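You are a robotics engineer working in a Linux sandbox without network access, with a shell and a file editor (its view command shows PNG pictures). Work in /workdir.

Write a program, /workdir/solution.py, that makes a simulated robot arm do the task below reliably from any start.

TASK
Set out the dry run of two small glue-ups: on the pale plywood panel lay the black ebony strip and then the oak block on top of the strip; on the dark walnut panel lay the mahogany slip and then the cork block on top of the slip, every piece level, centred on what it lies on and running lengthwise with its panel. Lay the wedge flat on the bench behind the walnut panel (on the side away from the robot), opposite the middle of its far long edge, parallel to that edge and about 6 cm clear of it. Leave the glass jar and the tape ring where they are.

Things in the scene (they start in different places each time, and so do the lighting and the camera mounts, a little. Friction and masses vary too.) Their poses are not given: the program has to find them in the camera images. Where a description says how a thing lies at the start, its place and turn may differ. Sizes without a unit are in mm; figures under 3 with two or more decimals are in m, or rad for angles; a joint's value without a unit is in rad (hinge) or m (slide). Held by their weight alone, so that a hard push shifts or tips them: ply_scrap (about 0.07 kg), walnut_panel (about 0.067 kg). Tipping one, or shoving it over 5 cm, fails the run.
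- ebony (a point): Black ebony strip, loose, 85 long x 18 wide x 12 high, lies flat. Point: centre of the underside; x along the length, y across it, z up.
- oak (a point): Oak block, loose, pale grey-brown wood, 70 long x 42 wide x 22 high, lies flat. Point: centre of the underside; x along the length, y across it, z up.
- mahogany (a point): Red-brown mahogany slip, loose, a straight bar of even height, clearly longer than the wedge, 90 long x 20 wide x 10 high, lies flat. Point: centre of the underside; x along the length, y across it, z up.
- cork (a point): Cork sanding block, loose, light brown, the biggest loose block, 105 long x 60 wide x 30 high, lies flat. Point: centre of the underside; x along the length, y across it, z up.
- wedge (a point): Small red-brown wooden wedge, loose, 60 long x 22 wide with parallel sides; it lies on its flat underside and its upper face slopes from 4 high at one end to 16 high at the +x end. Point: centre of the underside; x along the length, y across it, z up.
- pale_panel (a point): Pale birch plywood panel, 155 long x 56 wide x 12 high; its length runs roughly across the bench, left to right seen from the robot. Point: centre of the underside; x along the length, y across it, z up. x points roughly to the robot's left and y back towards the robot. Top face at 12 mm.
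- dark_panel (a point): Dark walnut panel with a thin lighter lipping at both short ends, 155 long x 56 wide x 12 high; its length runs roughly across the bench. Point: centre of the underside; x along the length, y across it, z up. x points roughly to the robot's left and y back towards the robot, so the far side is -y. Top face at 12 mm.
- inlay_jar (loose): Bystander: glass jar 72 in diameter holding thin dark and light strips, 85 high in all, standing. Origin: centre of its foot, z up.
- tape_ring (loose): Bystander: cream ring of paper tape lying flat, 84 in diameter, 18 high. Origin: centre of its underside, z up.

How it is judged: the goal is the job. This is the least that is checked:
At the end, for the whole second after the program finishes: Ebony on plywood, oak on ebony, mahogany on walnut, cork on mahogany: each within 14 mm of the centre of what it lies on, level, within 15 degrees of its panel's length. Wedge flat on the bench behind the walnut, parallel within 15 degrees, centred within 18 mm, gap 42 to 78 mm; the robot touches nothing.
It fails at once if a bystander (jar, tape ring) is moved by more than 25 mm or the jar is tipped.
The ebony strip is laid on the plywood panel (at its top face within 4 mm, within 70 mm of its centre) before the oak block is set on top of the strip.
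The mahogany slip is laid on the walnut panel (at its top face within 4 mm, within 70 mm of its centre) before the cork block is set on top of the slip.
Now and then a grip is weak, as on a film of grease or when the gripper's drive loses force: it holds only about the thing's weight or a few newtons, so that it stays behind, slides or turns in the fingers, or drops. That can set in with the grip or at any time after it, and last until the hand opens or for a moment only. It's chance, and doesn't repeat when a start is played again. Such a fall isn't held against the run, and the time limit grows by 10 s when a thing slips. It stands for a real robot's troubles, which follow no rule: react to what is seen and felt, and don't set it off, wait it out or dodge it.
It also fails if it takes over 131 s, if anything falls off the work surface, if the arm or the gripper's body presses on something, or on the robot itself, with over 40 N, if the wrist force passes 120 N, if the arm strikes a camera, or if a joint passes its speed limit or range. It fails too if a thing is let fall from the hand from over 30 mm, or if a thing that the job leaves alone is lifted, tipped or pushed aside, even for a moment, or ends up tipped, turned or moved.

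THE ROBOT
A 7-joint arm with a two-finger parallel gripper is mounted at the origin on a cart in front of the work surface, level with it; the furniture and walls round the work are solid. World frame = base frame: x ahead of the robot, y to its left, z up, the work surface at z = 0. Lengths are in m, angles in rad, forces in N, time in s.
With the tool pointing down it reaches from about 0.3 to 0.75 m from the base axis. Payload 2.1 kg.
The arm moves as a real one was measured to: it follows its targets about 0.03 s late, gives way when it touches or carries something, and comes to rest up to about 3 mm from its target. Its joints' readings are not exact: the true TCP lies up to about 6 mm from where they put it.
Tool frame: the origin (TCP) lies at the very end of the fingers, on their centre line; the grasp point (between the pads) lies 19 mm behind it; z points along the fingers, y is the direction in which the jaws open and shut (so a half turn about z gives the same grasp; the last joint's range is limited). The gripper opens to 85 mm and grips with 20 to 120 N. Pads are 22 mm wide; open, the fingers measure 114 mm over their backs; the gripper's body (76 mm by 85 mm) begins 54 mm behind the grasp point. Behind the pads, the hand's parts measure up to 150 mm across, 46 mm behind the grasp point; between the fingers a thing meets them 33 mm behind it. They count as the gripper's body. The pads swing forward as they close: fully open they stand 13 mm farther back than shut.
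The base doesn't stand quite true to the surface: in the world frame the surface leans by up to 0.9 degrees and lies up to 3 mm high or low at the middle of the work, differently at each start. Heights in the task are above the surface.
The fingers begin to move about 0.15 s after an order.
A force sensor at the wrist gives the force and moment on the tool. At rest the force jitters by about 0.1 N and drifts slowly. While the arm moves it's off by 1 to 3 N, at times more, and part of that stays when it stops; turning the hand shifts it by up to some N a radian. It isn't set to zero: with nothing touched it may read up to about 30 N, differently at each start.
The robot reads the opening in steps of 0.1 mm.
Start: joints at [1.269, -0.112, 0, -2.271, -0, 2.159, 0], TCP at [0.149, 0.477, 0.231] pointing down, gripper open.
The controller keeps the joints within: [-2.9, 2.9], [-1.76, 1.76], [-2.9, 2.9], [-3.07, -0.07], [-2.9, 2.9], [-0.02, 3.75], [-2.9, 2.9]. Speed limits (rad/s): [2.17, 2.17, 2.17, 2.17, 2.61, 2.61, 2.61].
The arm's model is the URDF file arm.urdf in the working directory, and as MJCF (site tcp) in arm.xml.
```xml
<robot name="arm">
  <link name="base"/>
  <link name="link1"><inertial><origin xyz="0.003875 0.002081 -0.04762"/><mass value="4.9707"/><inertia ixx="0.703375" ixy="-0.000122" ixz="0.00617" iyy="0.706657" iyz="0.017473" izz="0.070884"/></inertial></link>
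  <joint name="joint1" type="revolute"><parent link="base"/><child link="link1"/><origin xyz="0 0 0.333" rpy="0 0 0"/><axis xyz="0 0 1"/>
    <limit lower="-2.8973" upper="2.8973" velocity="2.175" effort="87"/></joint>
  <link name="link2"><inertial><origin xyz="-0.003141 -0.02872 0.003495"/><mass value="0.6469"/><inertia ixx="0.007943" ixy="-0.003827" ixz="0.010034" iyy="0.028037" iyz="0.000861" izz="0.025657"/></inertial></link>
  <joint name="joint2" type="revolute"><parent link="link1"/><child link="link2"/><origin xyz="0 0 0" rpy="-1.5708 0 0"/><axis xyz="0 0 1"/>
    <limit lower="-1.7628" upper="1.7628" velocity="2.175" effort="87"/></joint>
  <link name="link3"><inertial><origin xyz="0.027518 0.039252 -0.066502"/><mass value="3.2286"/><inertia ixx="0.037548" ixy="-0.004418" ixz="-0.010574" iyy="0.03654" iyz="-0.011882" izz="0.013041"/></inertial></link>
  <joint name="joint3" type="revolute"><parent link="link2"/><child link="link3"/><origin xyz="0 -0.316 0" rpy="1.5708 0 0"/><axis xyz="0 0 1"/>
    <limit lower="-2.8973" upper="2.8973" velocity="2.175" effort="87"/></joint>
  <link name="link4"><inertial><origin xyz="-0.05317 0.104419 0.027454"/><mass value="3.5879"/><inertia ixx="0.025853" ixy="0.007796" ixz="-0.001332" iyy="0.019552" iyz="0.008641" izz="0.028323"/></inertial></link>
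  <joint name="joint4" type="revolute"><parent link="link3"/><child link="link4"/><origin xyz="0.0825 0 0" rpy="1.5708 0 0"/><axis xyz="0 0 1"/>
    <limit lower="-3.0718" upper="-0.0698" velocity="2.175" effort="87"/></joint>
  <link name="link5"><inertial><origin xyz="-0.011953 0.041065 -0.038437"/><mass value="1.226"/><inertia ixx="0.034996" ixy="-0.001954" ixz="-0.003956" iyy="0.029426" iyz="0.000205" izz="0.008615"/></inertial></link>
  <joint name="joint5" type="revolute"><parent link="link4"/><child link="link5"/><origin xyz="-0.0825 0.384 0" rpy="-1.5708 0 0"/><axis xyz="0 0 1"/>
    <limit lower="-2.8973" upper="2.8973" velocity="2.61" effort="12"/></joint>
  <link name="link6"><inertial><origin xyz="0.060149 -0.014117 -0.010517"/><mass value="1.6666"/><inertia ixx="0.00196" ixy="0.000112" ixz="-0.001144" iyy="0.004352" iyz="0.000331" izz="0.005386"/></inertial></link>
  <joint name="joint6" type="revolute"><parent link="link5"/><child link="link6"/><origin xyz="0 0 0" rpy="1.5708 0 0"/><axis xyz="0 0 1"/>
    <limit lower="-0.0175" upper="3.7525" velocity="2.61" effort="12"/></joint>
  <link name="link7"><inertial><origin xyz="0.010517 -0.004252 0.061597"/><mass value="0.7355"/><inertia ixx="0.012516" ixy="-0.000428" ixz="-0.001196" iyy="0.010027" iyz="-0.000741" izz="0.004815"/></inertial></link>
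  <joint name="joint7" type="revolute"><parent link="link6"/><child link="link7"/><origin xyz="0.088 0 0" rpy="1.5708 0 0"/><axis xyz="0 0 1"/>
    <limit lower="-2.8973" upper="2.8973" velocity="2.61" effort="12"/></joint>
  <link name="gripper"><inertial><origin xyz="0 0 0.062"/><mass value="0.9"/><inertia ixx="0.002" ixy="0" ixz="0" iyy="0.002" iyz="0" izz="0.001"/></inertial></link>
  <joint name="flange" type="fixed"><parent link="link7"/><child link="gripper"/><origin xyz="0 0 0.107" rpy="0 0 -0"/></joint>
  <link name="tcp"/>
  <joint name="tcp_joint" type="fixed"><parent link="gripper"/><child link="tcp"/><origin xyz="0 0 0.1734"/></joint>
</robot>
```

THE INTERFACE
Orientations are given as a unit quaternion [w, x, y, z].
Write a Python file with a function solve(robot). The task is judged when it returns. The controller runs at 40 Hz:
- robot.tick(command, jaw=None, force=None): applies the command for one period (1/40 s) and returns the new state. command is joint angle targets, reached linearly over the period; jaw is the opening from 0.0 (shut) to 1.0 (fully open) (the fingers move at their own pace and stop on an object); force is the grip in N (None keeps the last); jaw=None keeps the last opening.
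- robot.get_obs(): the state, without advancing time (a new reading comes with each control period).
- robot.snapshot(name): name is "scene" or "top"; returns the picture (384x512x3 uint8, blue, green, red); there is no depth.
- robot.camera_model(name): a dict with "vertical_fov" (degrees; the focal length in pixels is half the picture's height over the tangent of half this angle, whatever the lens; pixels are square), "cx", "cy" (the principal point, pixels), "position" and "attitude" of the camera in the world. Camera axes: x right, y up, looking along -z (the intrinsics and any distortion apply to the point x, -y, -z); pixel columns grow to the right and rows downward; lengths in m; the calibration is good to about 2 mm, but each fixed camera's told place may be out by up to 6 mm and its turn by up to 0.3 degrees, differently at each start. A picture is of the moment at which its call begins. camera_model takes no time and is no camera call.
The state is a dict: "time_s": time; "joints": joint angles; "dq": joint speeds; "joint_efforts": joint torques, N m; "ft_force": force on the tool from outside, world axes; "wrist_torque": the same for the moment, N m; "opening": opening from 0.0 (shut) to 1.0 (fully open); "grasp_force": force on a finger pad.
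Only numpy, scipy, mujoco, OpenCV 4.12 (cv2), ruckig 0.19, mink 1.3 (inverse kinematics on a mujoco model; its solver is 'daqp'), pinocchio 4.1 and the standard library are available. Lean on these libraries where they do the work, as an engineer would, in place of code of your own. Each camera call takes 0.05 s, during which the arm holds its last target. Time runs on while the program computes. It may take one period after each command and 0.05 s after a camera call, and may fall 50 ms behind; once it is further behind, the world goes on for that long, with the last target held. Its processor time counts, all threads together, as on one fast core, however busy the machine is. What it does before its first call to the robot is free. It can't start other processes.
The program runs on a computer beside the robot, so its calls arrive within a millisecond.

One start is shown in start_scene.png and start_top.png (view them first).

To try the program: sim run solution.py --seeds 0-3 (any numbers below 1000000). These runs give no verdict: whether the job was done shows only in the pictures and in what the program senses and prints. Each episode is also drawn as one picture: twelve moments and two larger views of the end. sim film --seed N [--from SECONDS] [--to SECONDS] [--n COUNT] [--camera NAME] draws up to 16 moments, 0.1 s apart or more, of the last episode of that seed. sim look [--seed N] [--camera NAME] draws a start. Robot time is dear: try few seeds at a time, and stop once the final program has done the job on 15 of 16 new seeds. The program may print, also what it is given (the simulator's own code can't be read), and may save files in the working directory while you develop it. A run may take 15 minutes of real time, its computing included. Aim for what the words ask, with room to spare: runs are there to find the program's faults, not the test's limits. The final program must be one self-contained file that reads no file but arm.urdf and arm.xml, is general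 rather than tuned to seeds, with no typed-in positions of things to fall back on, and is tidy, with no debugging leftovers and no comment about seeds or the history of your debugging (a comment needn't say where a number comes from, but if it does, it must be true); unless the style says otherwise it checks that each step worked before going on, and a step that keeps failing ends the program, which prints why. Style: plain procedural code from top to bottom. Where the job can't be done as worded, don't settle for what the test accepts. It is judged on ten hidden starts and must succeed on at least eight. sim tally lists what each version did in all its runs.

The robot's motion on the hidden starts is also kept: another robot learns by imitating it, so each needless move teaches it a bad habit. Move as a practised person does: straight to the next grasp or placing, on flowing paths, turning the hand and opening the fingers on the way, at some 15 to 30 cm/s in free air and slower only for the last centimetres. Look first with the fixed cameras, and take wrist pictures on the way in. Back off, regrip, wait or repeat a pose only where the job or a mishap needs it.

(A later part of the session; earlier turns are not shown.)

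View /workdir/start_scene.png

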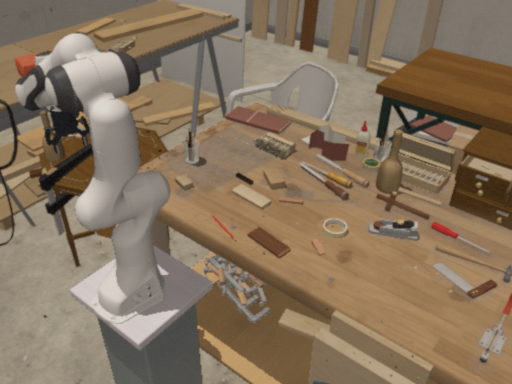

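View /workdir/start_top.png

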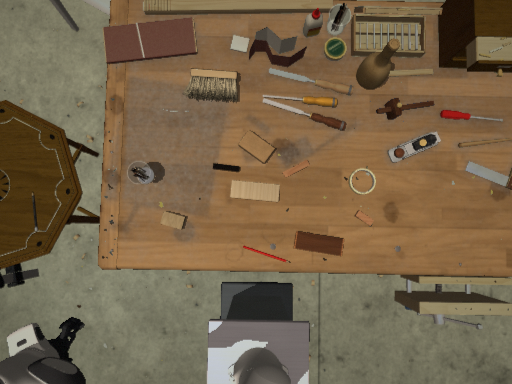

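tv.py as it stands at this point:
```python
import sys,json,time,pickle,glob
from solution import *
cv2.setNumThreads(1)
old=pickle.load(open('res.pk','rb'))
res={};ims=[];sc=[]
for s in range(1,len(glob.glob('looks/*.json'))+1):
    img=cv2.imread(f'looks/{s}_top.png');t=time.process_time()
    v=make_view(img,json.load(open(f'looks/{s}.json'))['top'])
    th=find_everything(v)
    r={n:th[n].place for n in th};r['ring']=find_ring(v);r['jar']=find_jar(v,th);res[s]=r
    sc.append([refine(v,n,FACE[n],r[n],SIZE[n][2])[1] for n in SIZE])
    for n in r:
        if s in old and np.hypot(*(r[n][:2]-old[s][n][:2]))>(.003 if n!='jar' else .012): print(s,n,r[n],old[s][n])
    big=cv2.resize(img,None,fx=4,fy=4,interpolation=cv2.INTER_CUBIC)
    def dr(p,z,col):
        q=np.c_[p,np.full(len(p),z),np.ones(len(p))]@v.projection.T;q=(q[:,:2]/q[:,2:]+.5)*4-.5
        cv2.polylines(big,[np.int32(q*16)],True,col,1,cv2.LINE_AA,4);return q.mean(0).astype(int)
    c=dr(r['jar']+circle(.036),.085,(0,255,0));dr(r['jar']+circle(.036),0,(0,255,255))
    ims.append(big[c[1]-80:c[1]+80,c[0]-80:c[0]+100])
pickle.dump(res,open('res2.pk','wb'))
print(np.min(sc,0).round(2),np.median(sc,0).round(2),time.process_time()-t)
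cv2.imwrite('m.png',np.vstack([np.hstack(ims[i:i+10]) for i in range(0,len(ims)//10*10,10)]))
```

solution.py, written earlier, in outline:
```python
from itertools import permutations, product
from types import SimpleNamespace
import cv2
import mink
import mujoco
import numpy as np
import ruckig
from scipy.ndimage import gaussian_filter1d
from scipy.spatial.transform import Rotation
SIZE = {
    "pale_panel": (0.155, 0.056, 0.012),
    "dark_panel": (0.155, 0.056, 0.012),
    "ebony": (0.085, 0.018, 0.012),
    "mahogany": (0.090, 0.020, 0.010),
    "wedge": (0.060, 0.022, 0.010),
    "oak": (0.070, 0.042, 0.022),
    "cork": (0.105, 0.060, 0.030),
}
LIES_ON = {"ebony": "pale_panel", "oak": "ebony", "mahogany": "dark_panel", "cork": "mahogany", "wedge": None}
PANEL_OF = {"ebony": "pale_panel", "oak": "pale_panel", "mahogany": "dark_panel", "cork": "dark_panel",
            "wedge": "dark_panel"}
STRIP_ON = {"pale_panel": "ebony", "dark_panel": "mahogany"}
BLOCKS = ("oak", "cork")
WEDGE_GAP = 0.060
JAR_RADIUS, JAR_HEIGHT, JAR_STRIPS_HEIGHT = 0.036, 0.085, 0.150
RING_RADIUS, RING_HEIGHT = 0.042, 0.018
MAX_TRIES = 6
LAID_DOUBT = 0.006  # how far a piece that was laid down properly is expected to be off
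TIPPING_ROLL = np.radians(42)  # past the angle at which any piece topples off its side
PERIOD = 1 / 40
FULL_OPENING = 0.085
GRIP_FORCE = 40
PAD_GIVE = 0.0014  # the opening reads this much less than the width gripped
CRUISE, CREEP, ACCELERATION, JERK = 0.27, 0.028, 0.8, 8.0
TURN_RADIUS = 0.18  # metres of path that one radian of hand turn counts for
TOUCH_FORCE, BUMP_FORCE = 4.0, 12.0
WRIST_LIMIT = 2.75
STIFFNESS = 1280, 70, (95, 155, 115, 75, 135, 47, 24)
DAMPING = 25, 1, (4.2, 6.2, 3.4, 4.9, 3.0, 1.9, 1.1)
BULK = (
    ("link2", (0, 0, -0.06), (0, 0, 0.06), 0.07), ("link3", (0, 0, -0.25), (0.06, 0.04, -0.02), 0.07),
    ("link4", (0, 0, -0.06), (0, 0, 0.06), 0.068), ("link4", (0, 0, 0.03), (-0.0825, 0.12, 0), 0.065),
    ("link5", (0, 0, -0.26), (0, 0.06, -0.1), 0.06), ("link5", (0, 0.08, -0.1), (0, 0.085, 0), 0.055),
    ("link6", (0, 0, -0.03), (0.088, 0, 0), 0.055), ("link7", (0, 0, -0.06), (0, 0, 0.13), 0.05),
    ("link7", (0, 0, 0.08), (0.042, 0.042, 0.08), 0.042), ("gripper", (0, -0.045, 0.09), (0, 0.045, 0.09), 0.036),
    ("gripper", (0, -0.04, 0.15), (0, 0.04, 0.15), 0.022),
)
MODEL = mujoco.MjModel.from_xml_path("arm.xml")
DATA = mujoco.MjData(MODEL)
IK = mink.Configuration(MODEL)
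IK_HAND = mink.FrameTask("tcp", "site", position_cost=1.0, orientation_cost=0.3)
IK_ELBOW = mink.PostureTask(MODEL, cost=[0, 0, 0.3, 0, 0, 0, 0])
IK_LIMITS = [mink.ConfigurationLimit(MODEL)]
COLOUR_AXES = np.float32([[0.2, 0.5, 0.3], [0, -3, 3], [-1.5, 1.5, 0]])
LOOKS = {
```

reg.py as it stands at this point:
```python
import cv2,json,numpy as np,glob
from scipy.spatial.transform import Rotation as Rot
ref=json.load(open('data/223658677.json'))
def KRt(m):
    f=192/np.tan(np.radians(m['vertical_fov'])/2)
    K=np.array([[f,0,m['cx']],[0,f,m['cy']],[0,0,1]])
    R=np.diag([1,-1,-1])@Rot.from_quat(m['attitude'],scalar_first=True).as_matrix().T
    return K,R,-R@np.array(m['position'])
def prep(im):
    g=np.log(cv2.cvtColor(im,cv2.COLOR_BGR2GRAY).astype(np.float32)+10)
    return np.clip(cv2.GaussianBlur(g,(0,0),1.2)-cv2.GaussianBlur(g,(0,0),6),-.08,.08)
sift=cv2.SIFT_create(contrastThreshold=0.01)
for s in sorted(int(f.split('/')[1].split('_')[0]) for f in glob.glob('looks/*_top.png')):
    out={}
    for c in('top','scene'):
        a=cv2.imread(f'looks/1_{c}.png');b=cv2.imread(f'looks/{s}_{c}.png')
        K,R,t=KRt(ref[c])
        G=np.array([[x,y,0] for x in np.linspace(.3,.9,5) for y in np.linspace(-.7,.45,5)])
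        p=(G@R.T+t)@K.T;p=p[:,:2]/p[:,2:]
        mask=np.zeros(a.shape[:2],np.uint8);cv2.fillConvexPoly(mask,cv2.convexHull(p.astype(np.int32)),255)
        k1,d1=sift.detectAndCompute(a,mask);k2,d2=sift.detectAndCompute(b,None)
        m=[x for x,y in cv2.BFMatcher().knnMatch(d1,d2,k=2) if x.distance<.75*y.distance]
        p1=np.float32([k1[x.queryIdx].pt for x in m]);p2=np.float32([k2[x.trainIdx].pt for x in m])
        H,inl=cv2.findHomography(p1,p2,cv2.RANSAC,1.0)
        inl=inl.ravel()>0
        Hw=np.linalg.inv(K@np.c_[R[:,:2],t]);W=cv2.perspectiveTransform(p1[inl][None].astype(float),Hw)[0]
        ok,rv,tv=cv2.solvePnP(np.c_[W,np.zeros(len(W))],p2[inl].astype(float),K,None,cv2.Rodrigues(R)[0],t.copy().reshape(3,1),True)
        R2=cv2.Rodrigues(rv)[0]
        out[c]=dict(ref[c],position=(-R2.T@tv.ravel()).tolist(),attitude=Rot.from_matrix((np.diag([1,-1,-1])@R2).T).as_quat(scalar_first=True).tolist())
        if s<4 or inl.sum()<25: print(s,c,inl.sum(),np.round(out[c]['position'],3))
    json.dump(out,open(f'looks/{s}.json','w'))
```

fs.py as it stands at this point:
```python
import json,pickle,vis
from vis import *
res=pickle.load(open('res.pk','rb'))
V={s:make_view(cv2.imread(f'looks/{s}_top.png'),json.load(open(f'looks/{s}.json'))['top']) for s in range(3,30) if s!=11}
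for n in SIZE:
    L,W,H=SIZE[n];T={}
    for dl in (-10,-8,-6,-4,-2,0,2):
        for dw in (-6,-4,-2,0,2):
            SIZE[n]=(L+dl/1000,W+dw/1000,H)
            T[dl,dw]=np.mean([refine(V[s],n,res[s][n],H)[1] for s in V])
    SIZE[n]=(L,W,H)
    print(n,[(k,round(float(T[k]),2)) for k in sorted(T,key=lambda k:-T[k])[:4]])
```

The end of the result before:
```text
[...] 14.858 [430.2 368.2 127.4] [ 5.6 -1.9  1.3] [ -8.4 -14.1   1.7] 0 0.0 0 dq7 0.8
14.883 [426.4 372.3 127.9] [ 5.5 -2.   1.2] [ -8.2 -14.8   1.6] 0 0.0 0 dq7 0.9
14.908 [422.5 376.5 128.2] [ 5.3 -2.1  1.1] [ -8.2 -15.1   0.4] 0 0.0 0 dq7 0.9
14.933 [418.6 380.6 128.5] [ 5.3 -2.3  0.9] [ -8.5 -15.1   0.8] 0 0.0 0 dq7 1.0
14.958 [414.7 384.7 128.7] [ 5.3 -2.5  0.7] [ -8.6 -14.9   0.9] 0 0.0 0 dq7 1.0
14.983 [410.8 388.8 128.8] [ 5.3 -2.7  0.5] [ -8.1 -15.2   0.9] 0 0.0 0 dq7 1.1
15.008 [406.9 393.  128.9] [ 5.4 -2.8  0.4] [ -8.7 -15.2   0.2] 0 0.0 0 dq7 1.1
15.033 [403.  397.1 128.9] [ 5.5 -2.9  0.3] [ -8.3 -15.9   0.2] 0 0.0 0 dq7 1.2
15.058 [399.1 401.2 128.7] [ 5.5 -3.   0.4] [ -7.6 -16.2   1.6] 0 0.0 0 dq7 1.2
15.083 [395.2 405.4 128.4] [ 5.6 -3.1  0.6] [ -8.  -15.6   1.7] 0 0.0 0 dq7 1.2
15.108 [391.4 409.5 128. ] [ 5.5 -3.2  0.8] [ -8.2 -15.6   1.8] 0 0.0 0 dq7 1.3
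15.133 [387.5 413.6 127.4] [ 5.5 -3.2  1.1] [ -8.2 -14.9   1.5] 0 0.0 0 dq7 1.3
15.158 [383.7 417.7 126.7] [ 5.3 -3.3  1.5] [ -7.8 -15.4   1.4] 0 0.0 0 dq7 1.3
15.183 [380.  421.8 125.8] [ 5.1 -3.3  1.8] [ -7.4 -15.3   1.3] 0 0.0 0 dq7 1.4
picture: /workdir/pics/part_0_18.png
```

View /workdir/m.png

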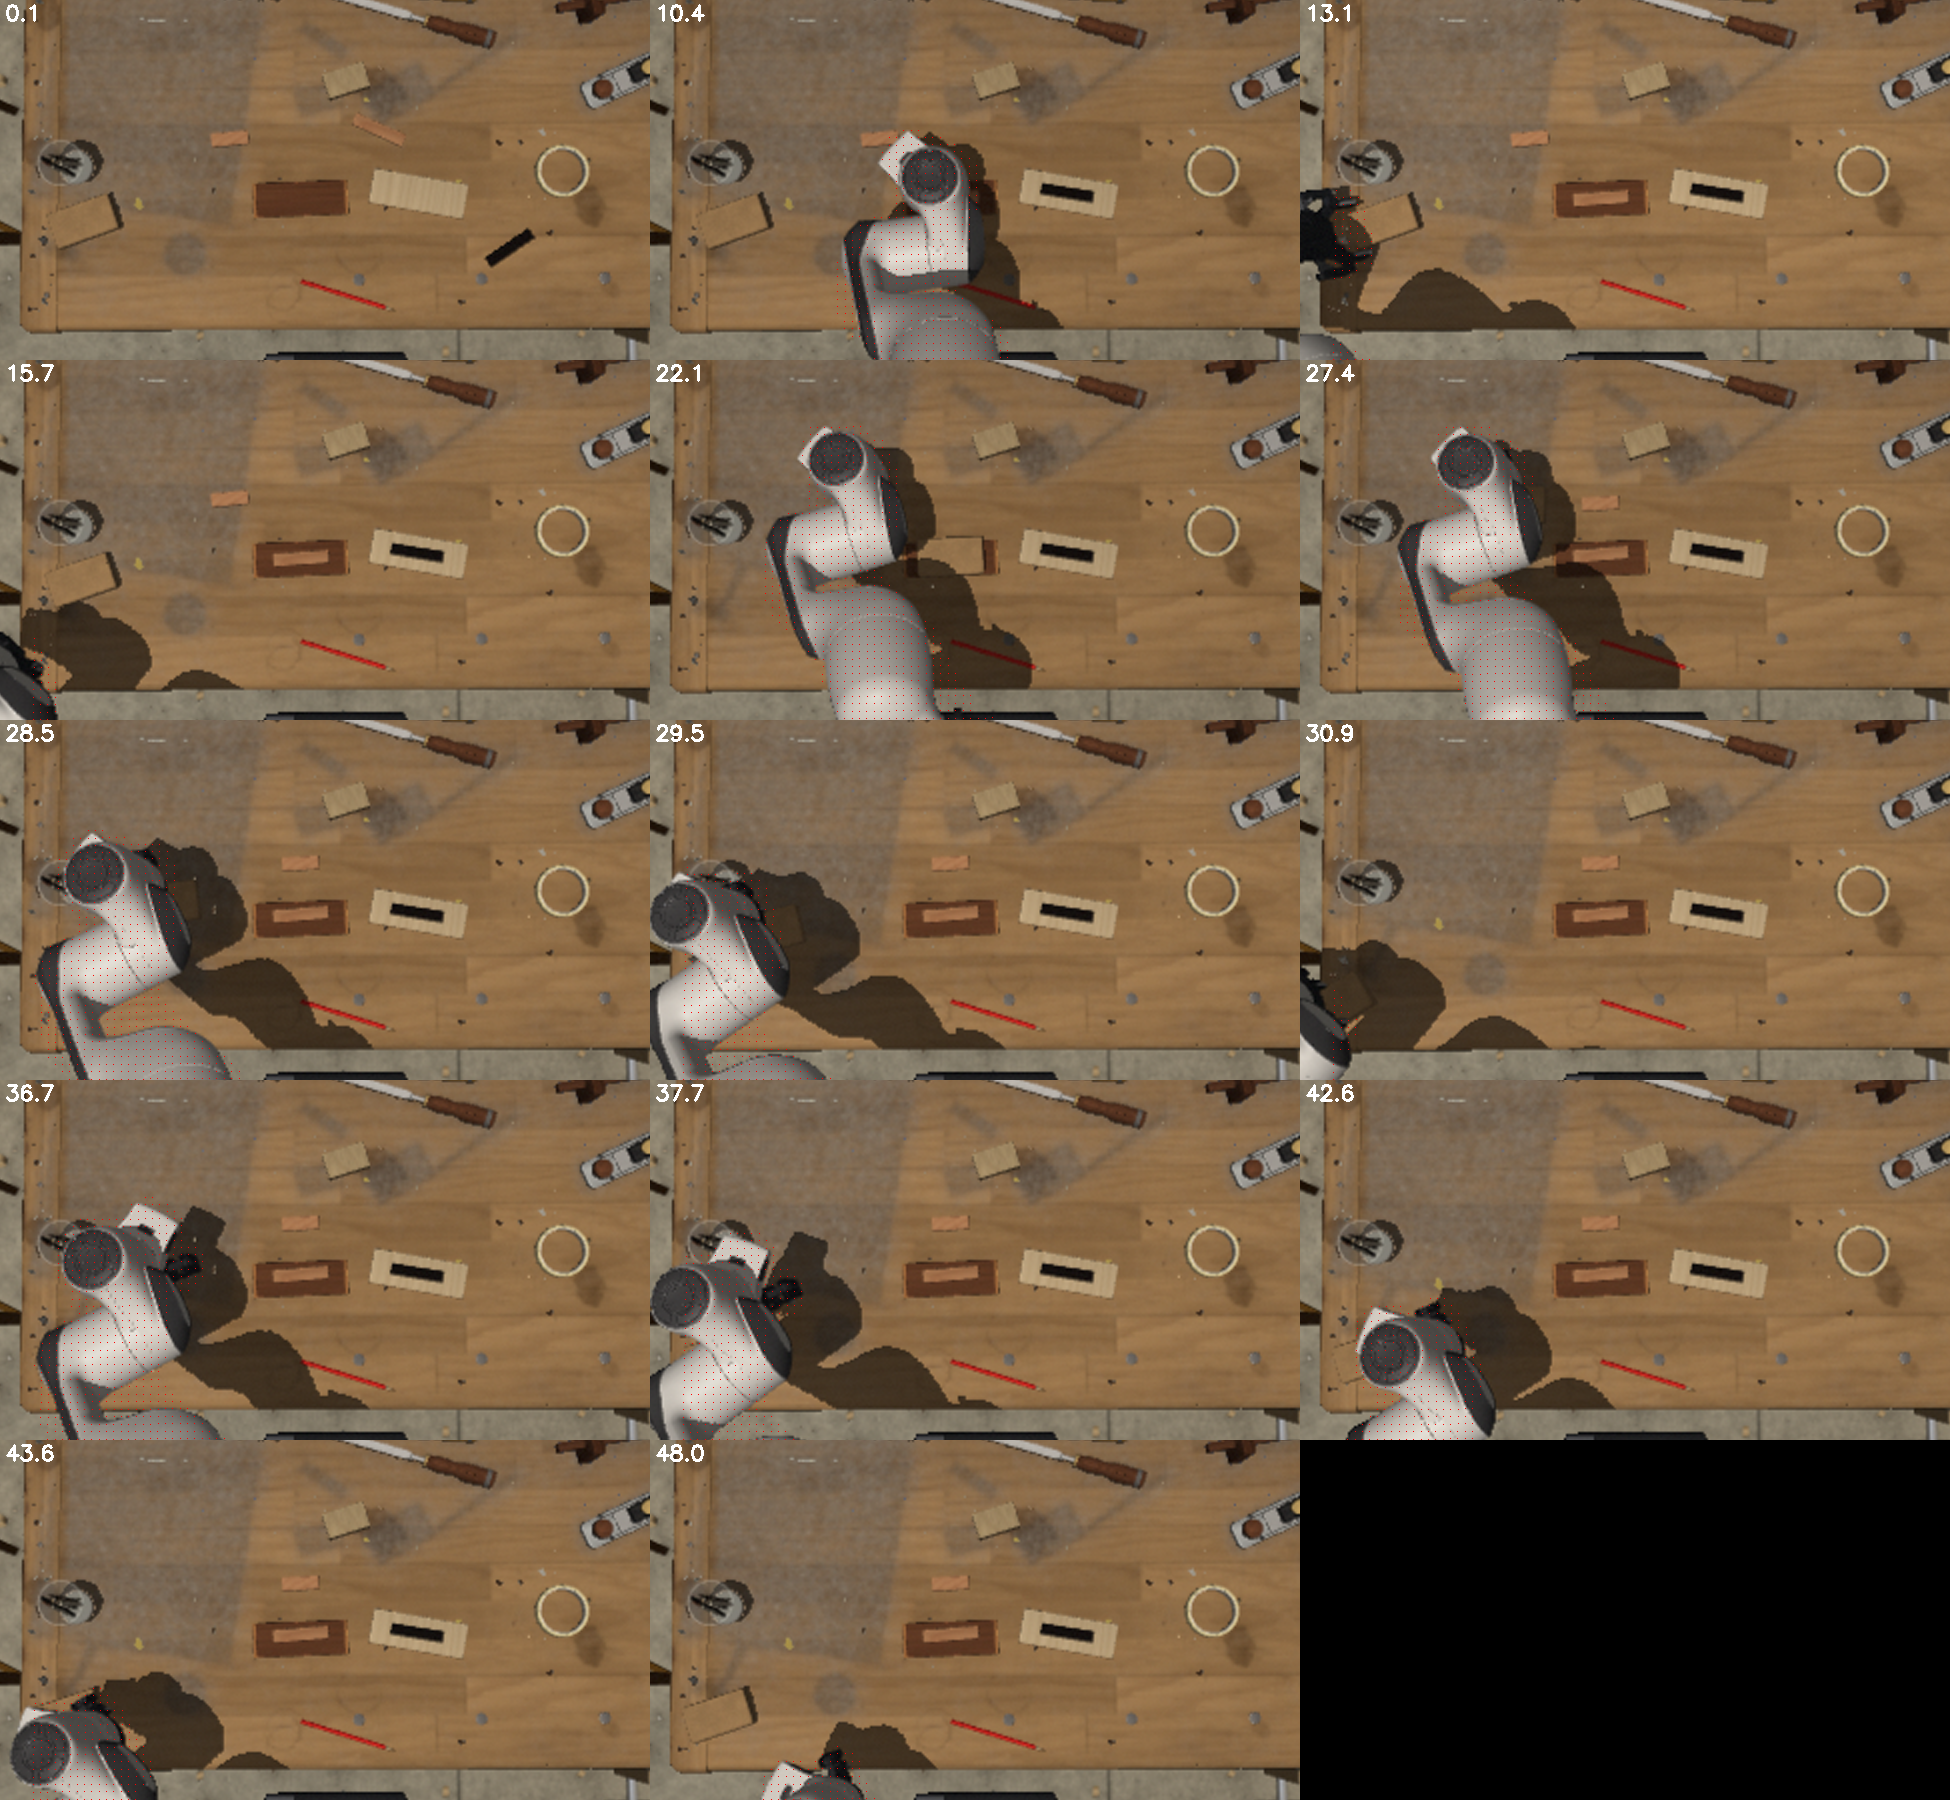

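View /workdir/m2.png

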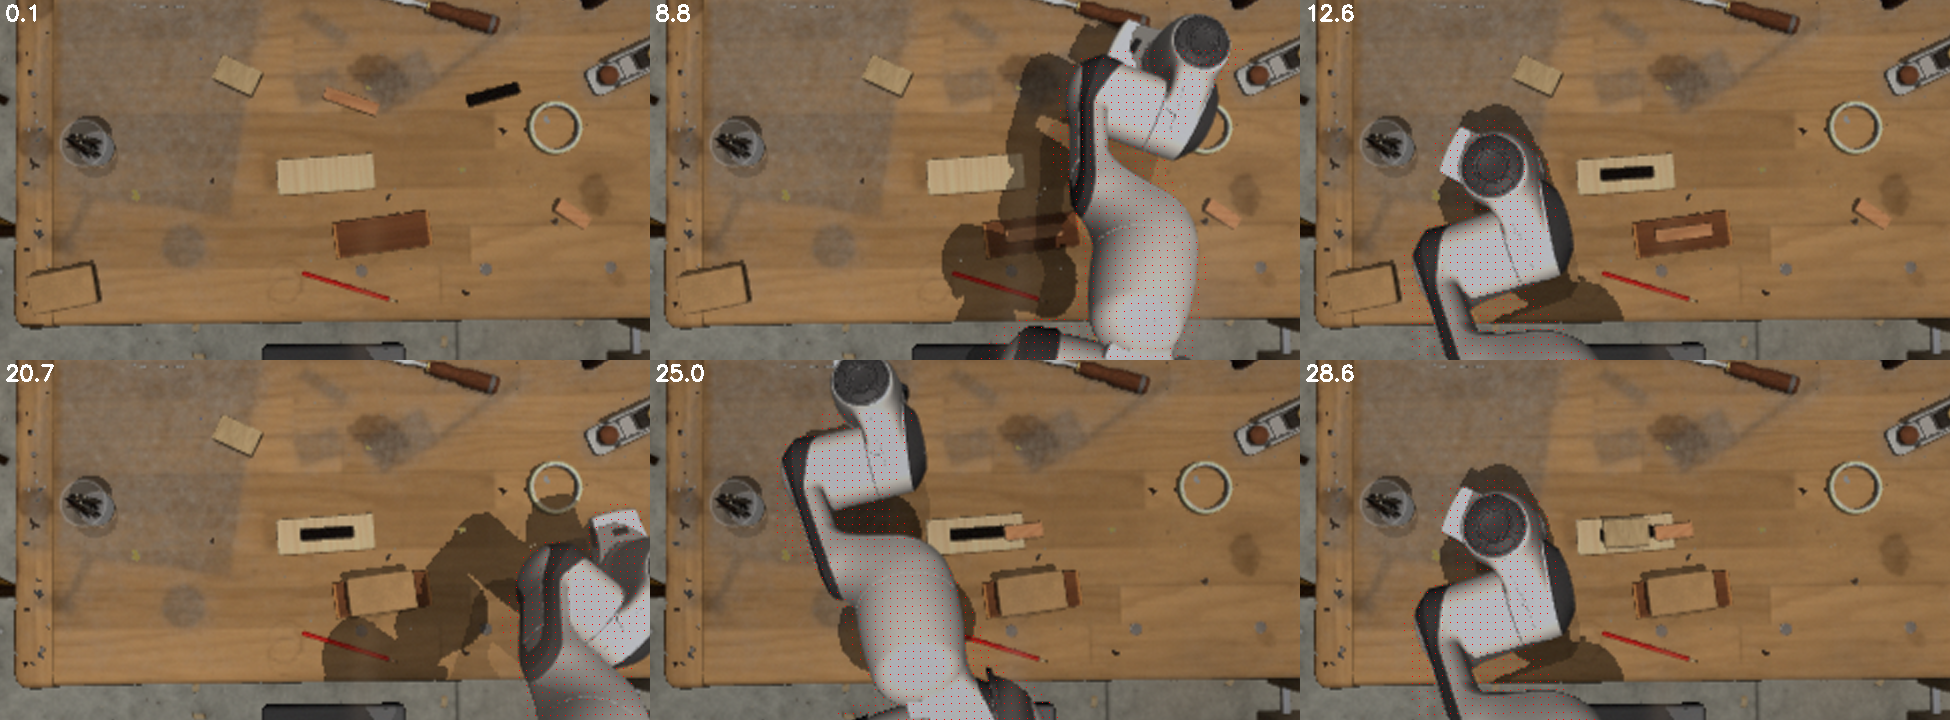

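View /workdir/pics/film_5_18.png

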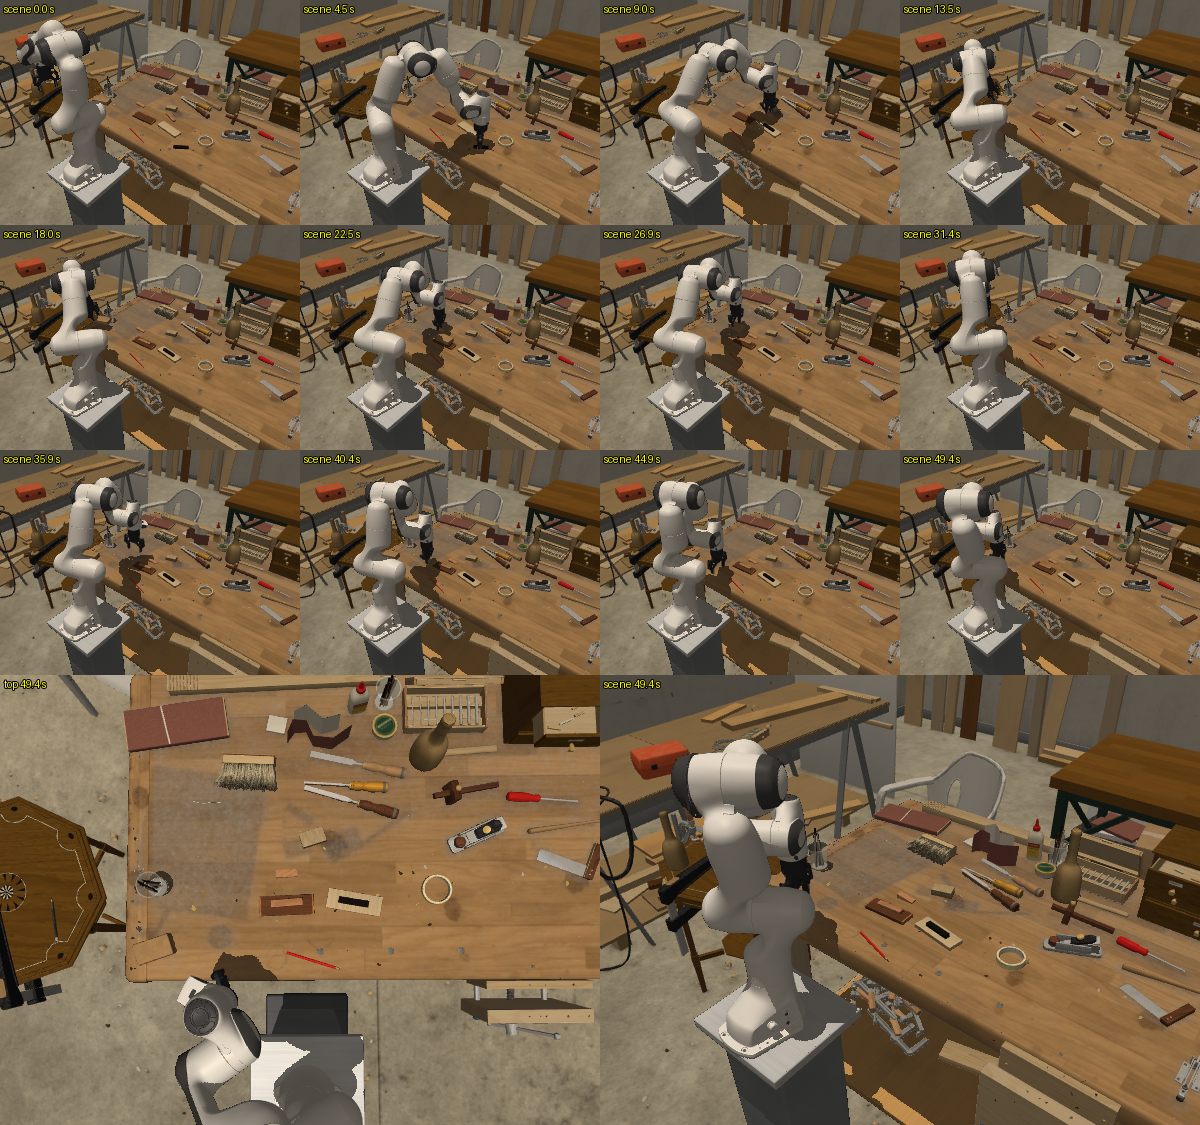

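```bash
cd /workdir; for s in $(seq 61 180); do f=$(sim look --seed $s --camera top | awk '{print $2}'); mv $f looks/${s}_top.png; done; sed -i "s/for c in('top','scene')/for c in('top',)/" reg.py; python3 reg.py; cp res2.pk res.pk; python3 tv.py
python3 - <<'E'
import pickle,numpy as np,solution as S
R=pickle.load(open('res2.pk','rb'))
for s,r in R.items():
    T={n:S.SimpleNamespace(place=r[n],size=S.SIZE[n],base=0) for n in S.SIZE}
    w=S.SimpleNamespace(things=T);g=S.goal_of(w,'wedge')[0];o=S.outline(g,S.SIZE['wedge'])
    d=(S.distance_to(T['pale_panel'],o).min(),np.linalg.norm(o-r['jar'],axis=1).min()-.036,np.linalg.norm(o-r['ring'],axis=1).min()-.042)
    if min(d)<.025: print(s,'pale/jar/ring gap',np.round(np.array(d)*1000))
A=np.array([[r[n] for n in S.LIES_ON] for r in R.values()]).reshape(-1,3);print(A.min(0),A.max(0),np.hypot(A[:,0],A[:,1]).min(),np.hypot(A[:,0],A[:,1]).max())
E
```

View /workdir/m.png

```text
1 top 656 [0.486 0.013 1.345]
2 top 170 [0.472 0.009 1.37 ]
3 top 183 [0.487 0.007 1.365]
[0.32 0.27 0.22 0.28 0.23 0.26 0.22] [0.62 0.48 0.37 0.49 0.47 0.57 0.58] 0.4449332930000054
15 pale/jar/ring gap [360. 556. -10.]
38 pale/jar/ring gap [275. 563.  22.]
46 pale/jar/ring gap [-27. 380. 225.]
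57 pale/jar/ring gap [326. 584.  23.]
[ 0.21483333 -0.505       0.09737055] [0.715      0.46883333 2.37572603] 0.35991453460817946 0.719804911841474
```

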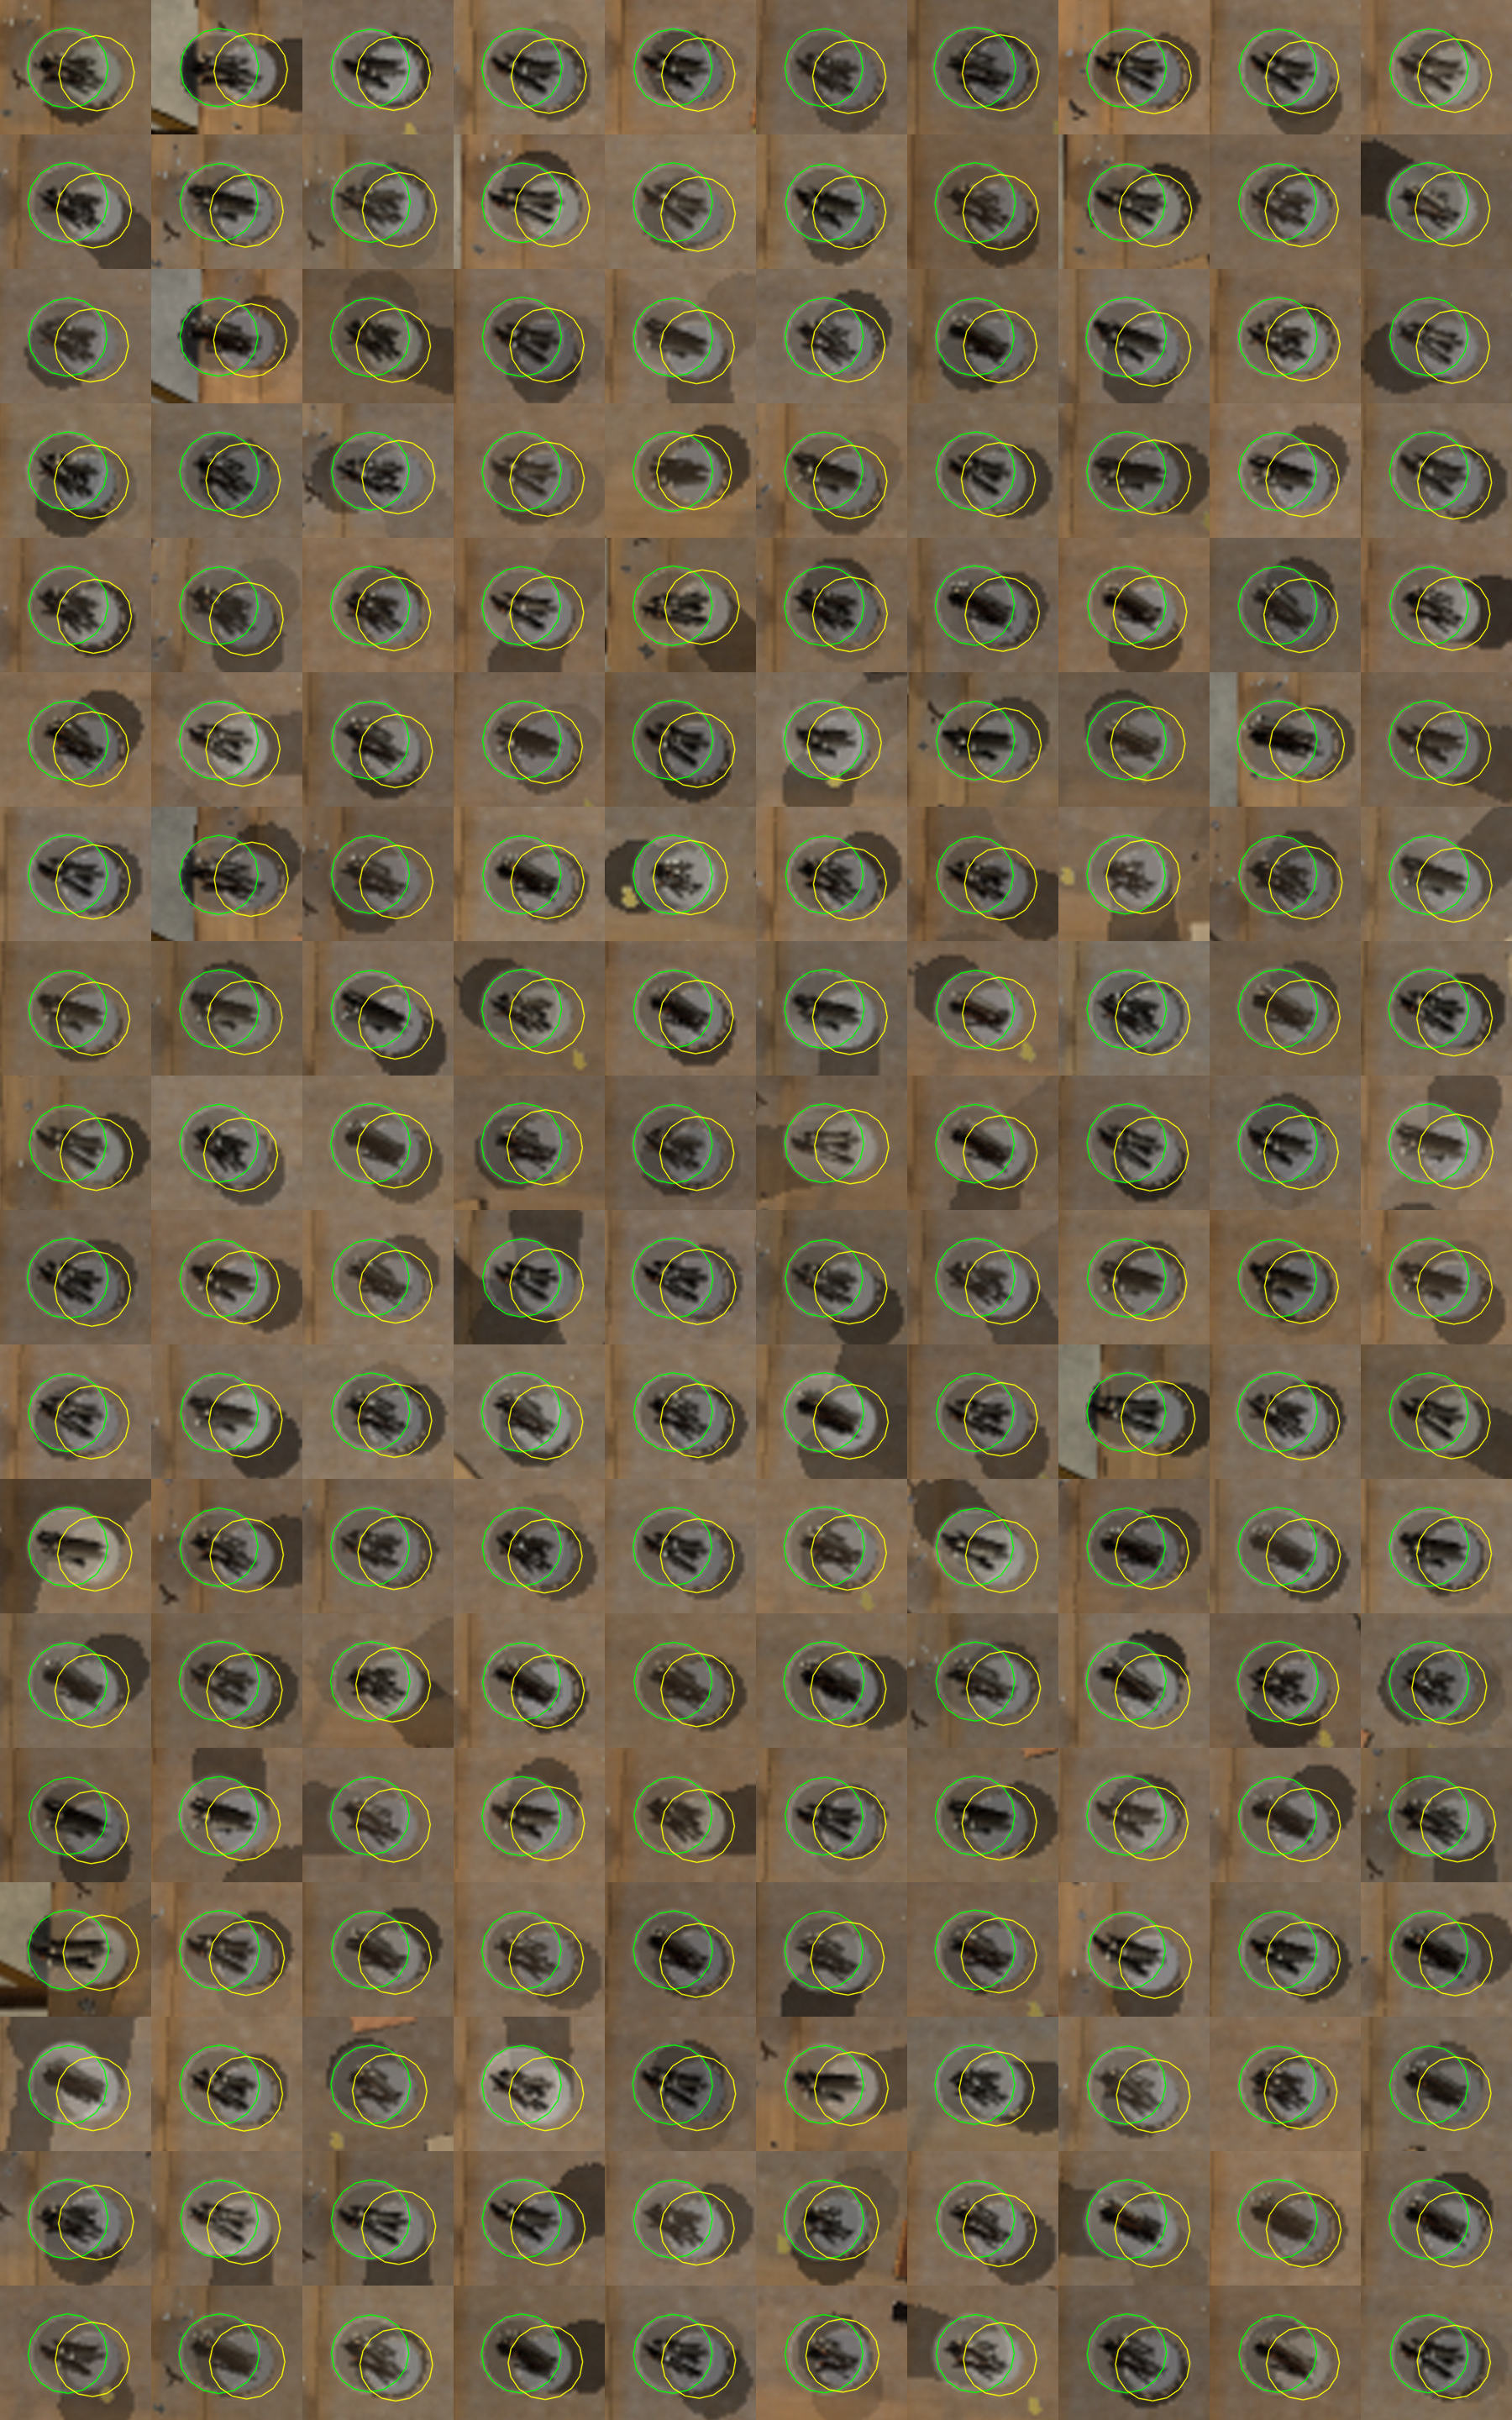

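```bash
cd /workdir; cat > low.py <<'E'
import pickle,json
from solution import *
R=pickle.load(open('res2.pk','rb'));L=[]
for s,r in R.items():
    img=cv2.imread(f'looks/{s}_top.png');v=make_view(img,json.load(open(f'looks/{s}.json'))['top'])
    sc={n:refine(v,n,FACE[n],r[n],SIZE[n][2])[1] for n in SIZE};L.append((s,sc,img,v))
med={n:np.median([l[1][n] for l in L]) for n in SIZE}
for n in SIZE: print(n,[(l[0],round(float(l[1][n]),2)) for l in sorted(L,key=lambda l:l[1][n])[:6]])
L.sort(key=lambda l:min(l[1][n]/med[n] for n in SIZE));ims=[]
for s,sc,img,v in L[:15]:
    big=cv2.resize(img,None,fx=2,fy=2,interpolation=cv2.INTER_CUBIC);r=R[s]
    for n,col in zip(SIZE,[(255,0,0),(0,255,255),(255,255,255),(255,255,0),(255,0,255),(0,0,255),(0,255,0)]):
        p=r[n][:2]+(np.array([[1,1],[1,-1],[-1,-1],[-1,1]])*np.add(SIZE[n][:2],.006)/2)@turn_matrix(r[n][2]).T
        q=np.c_[p,np.full(4,SIZE[n][2]),np.ones(4)]@v.projection.T;q=(q[:,:2]/q[:,2:]+.5)*2-.5
        cv2.polylines(big,[np.int32(q*16)],True,col,1,cv2.LINE_AA,4)
    ims.append(cv2.putText(big[220:590,185:845].copy(),f'{s} '+min(SIZE,key=lambda n:sc[n]/med[n]),(5,20),0,.7,(255,255,255),2))
cv2.imwrite('m.png',np.vstack([np.hstack(ims[i:i+3]) for i in range(0,15,3)]))
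print([(s,n,r[n]) for s,r in R.items() for n in SIZE if r[n][0]<.3 or abs(r[n][2]-np.pi/2)>.9])
E
python3 low.py
```

View /workdir/m.png

```text
pale_panel [(151, 0.32), (90, 0.34), (106, 0.34), (154, 0.37), (111, 0.47), (114, 0.51)]
dark_panel [(171, 0.27), (71, 0.29), (79, 0.3), (177, 0.3), (94, 0.31), (106, 0.33)]
ebony [(177, 0.22), (106, 0.22), (94, 0.24), (171, 0.25), (84, 0.27), (111, 0.27)]
mahogany [(132, 0.28), (76, 0.34), (5, 0.37), (169, 0.38), (50, 0.38), (123, 0.42)]
wedge [(163, 0.23), (155, 0.23), (169, 0.23), (32, 0.24), (154, 0.27), (64, 0.28)]
oak [(90, 0.26), (106, 0.28), (162, 0.38), (23, 0.48), (32, 0.5), (121, 0.5)]
cork [(94, 0.22), (151, 0.38), (20, 0.43), (156, 0.44), (140, 0.44), (162, 0.45)]
[(94, 'ebony', array([ 0.21483333, -0.458     ,  1.0937778 ])), (163, 'wedge', array([ 0.63866667, -0.08633333,  0.09737055]))]
```

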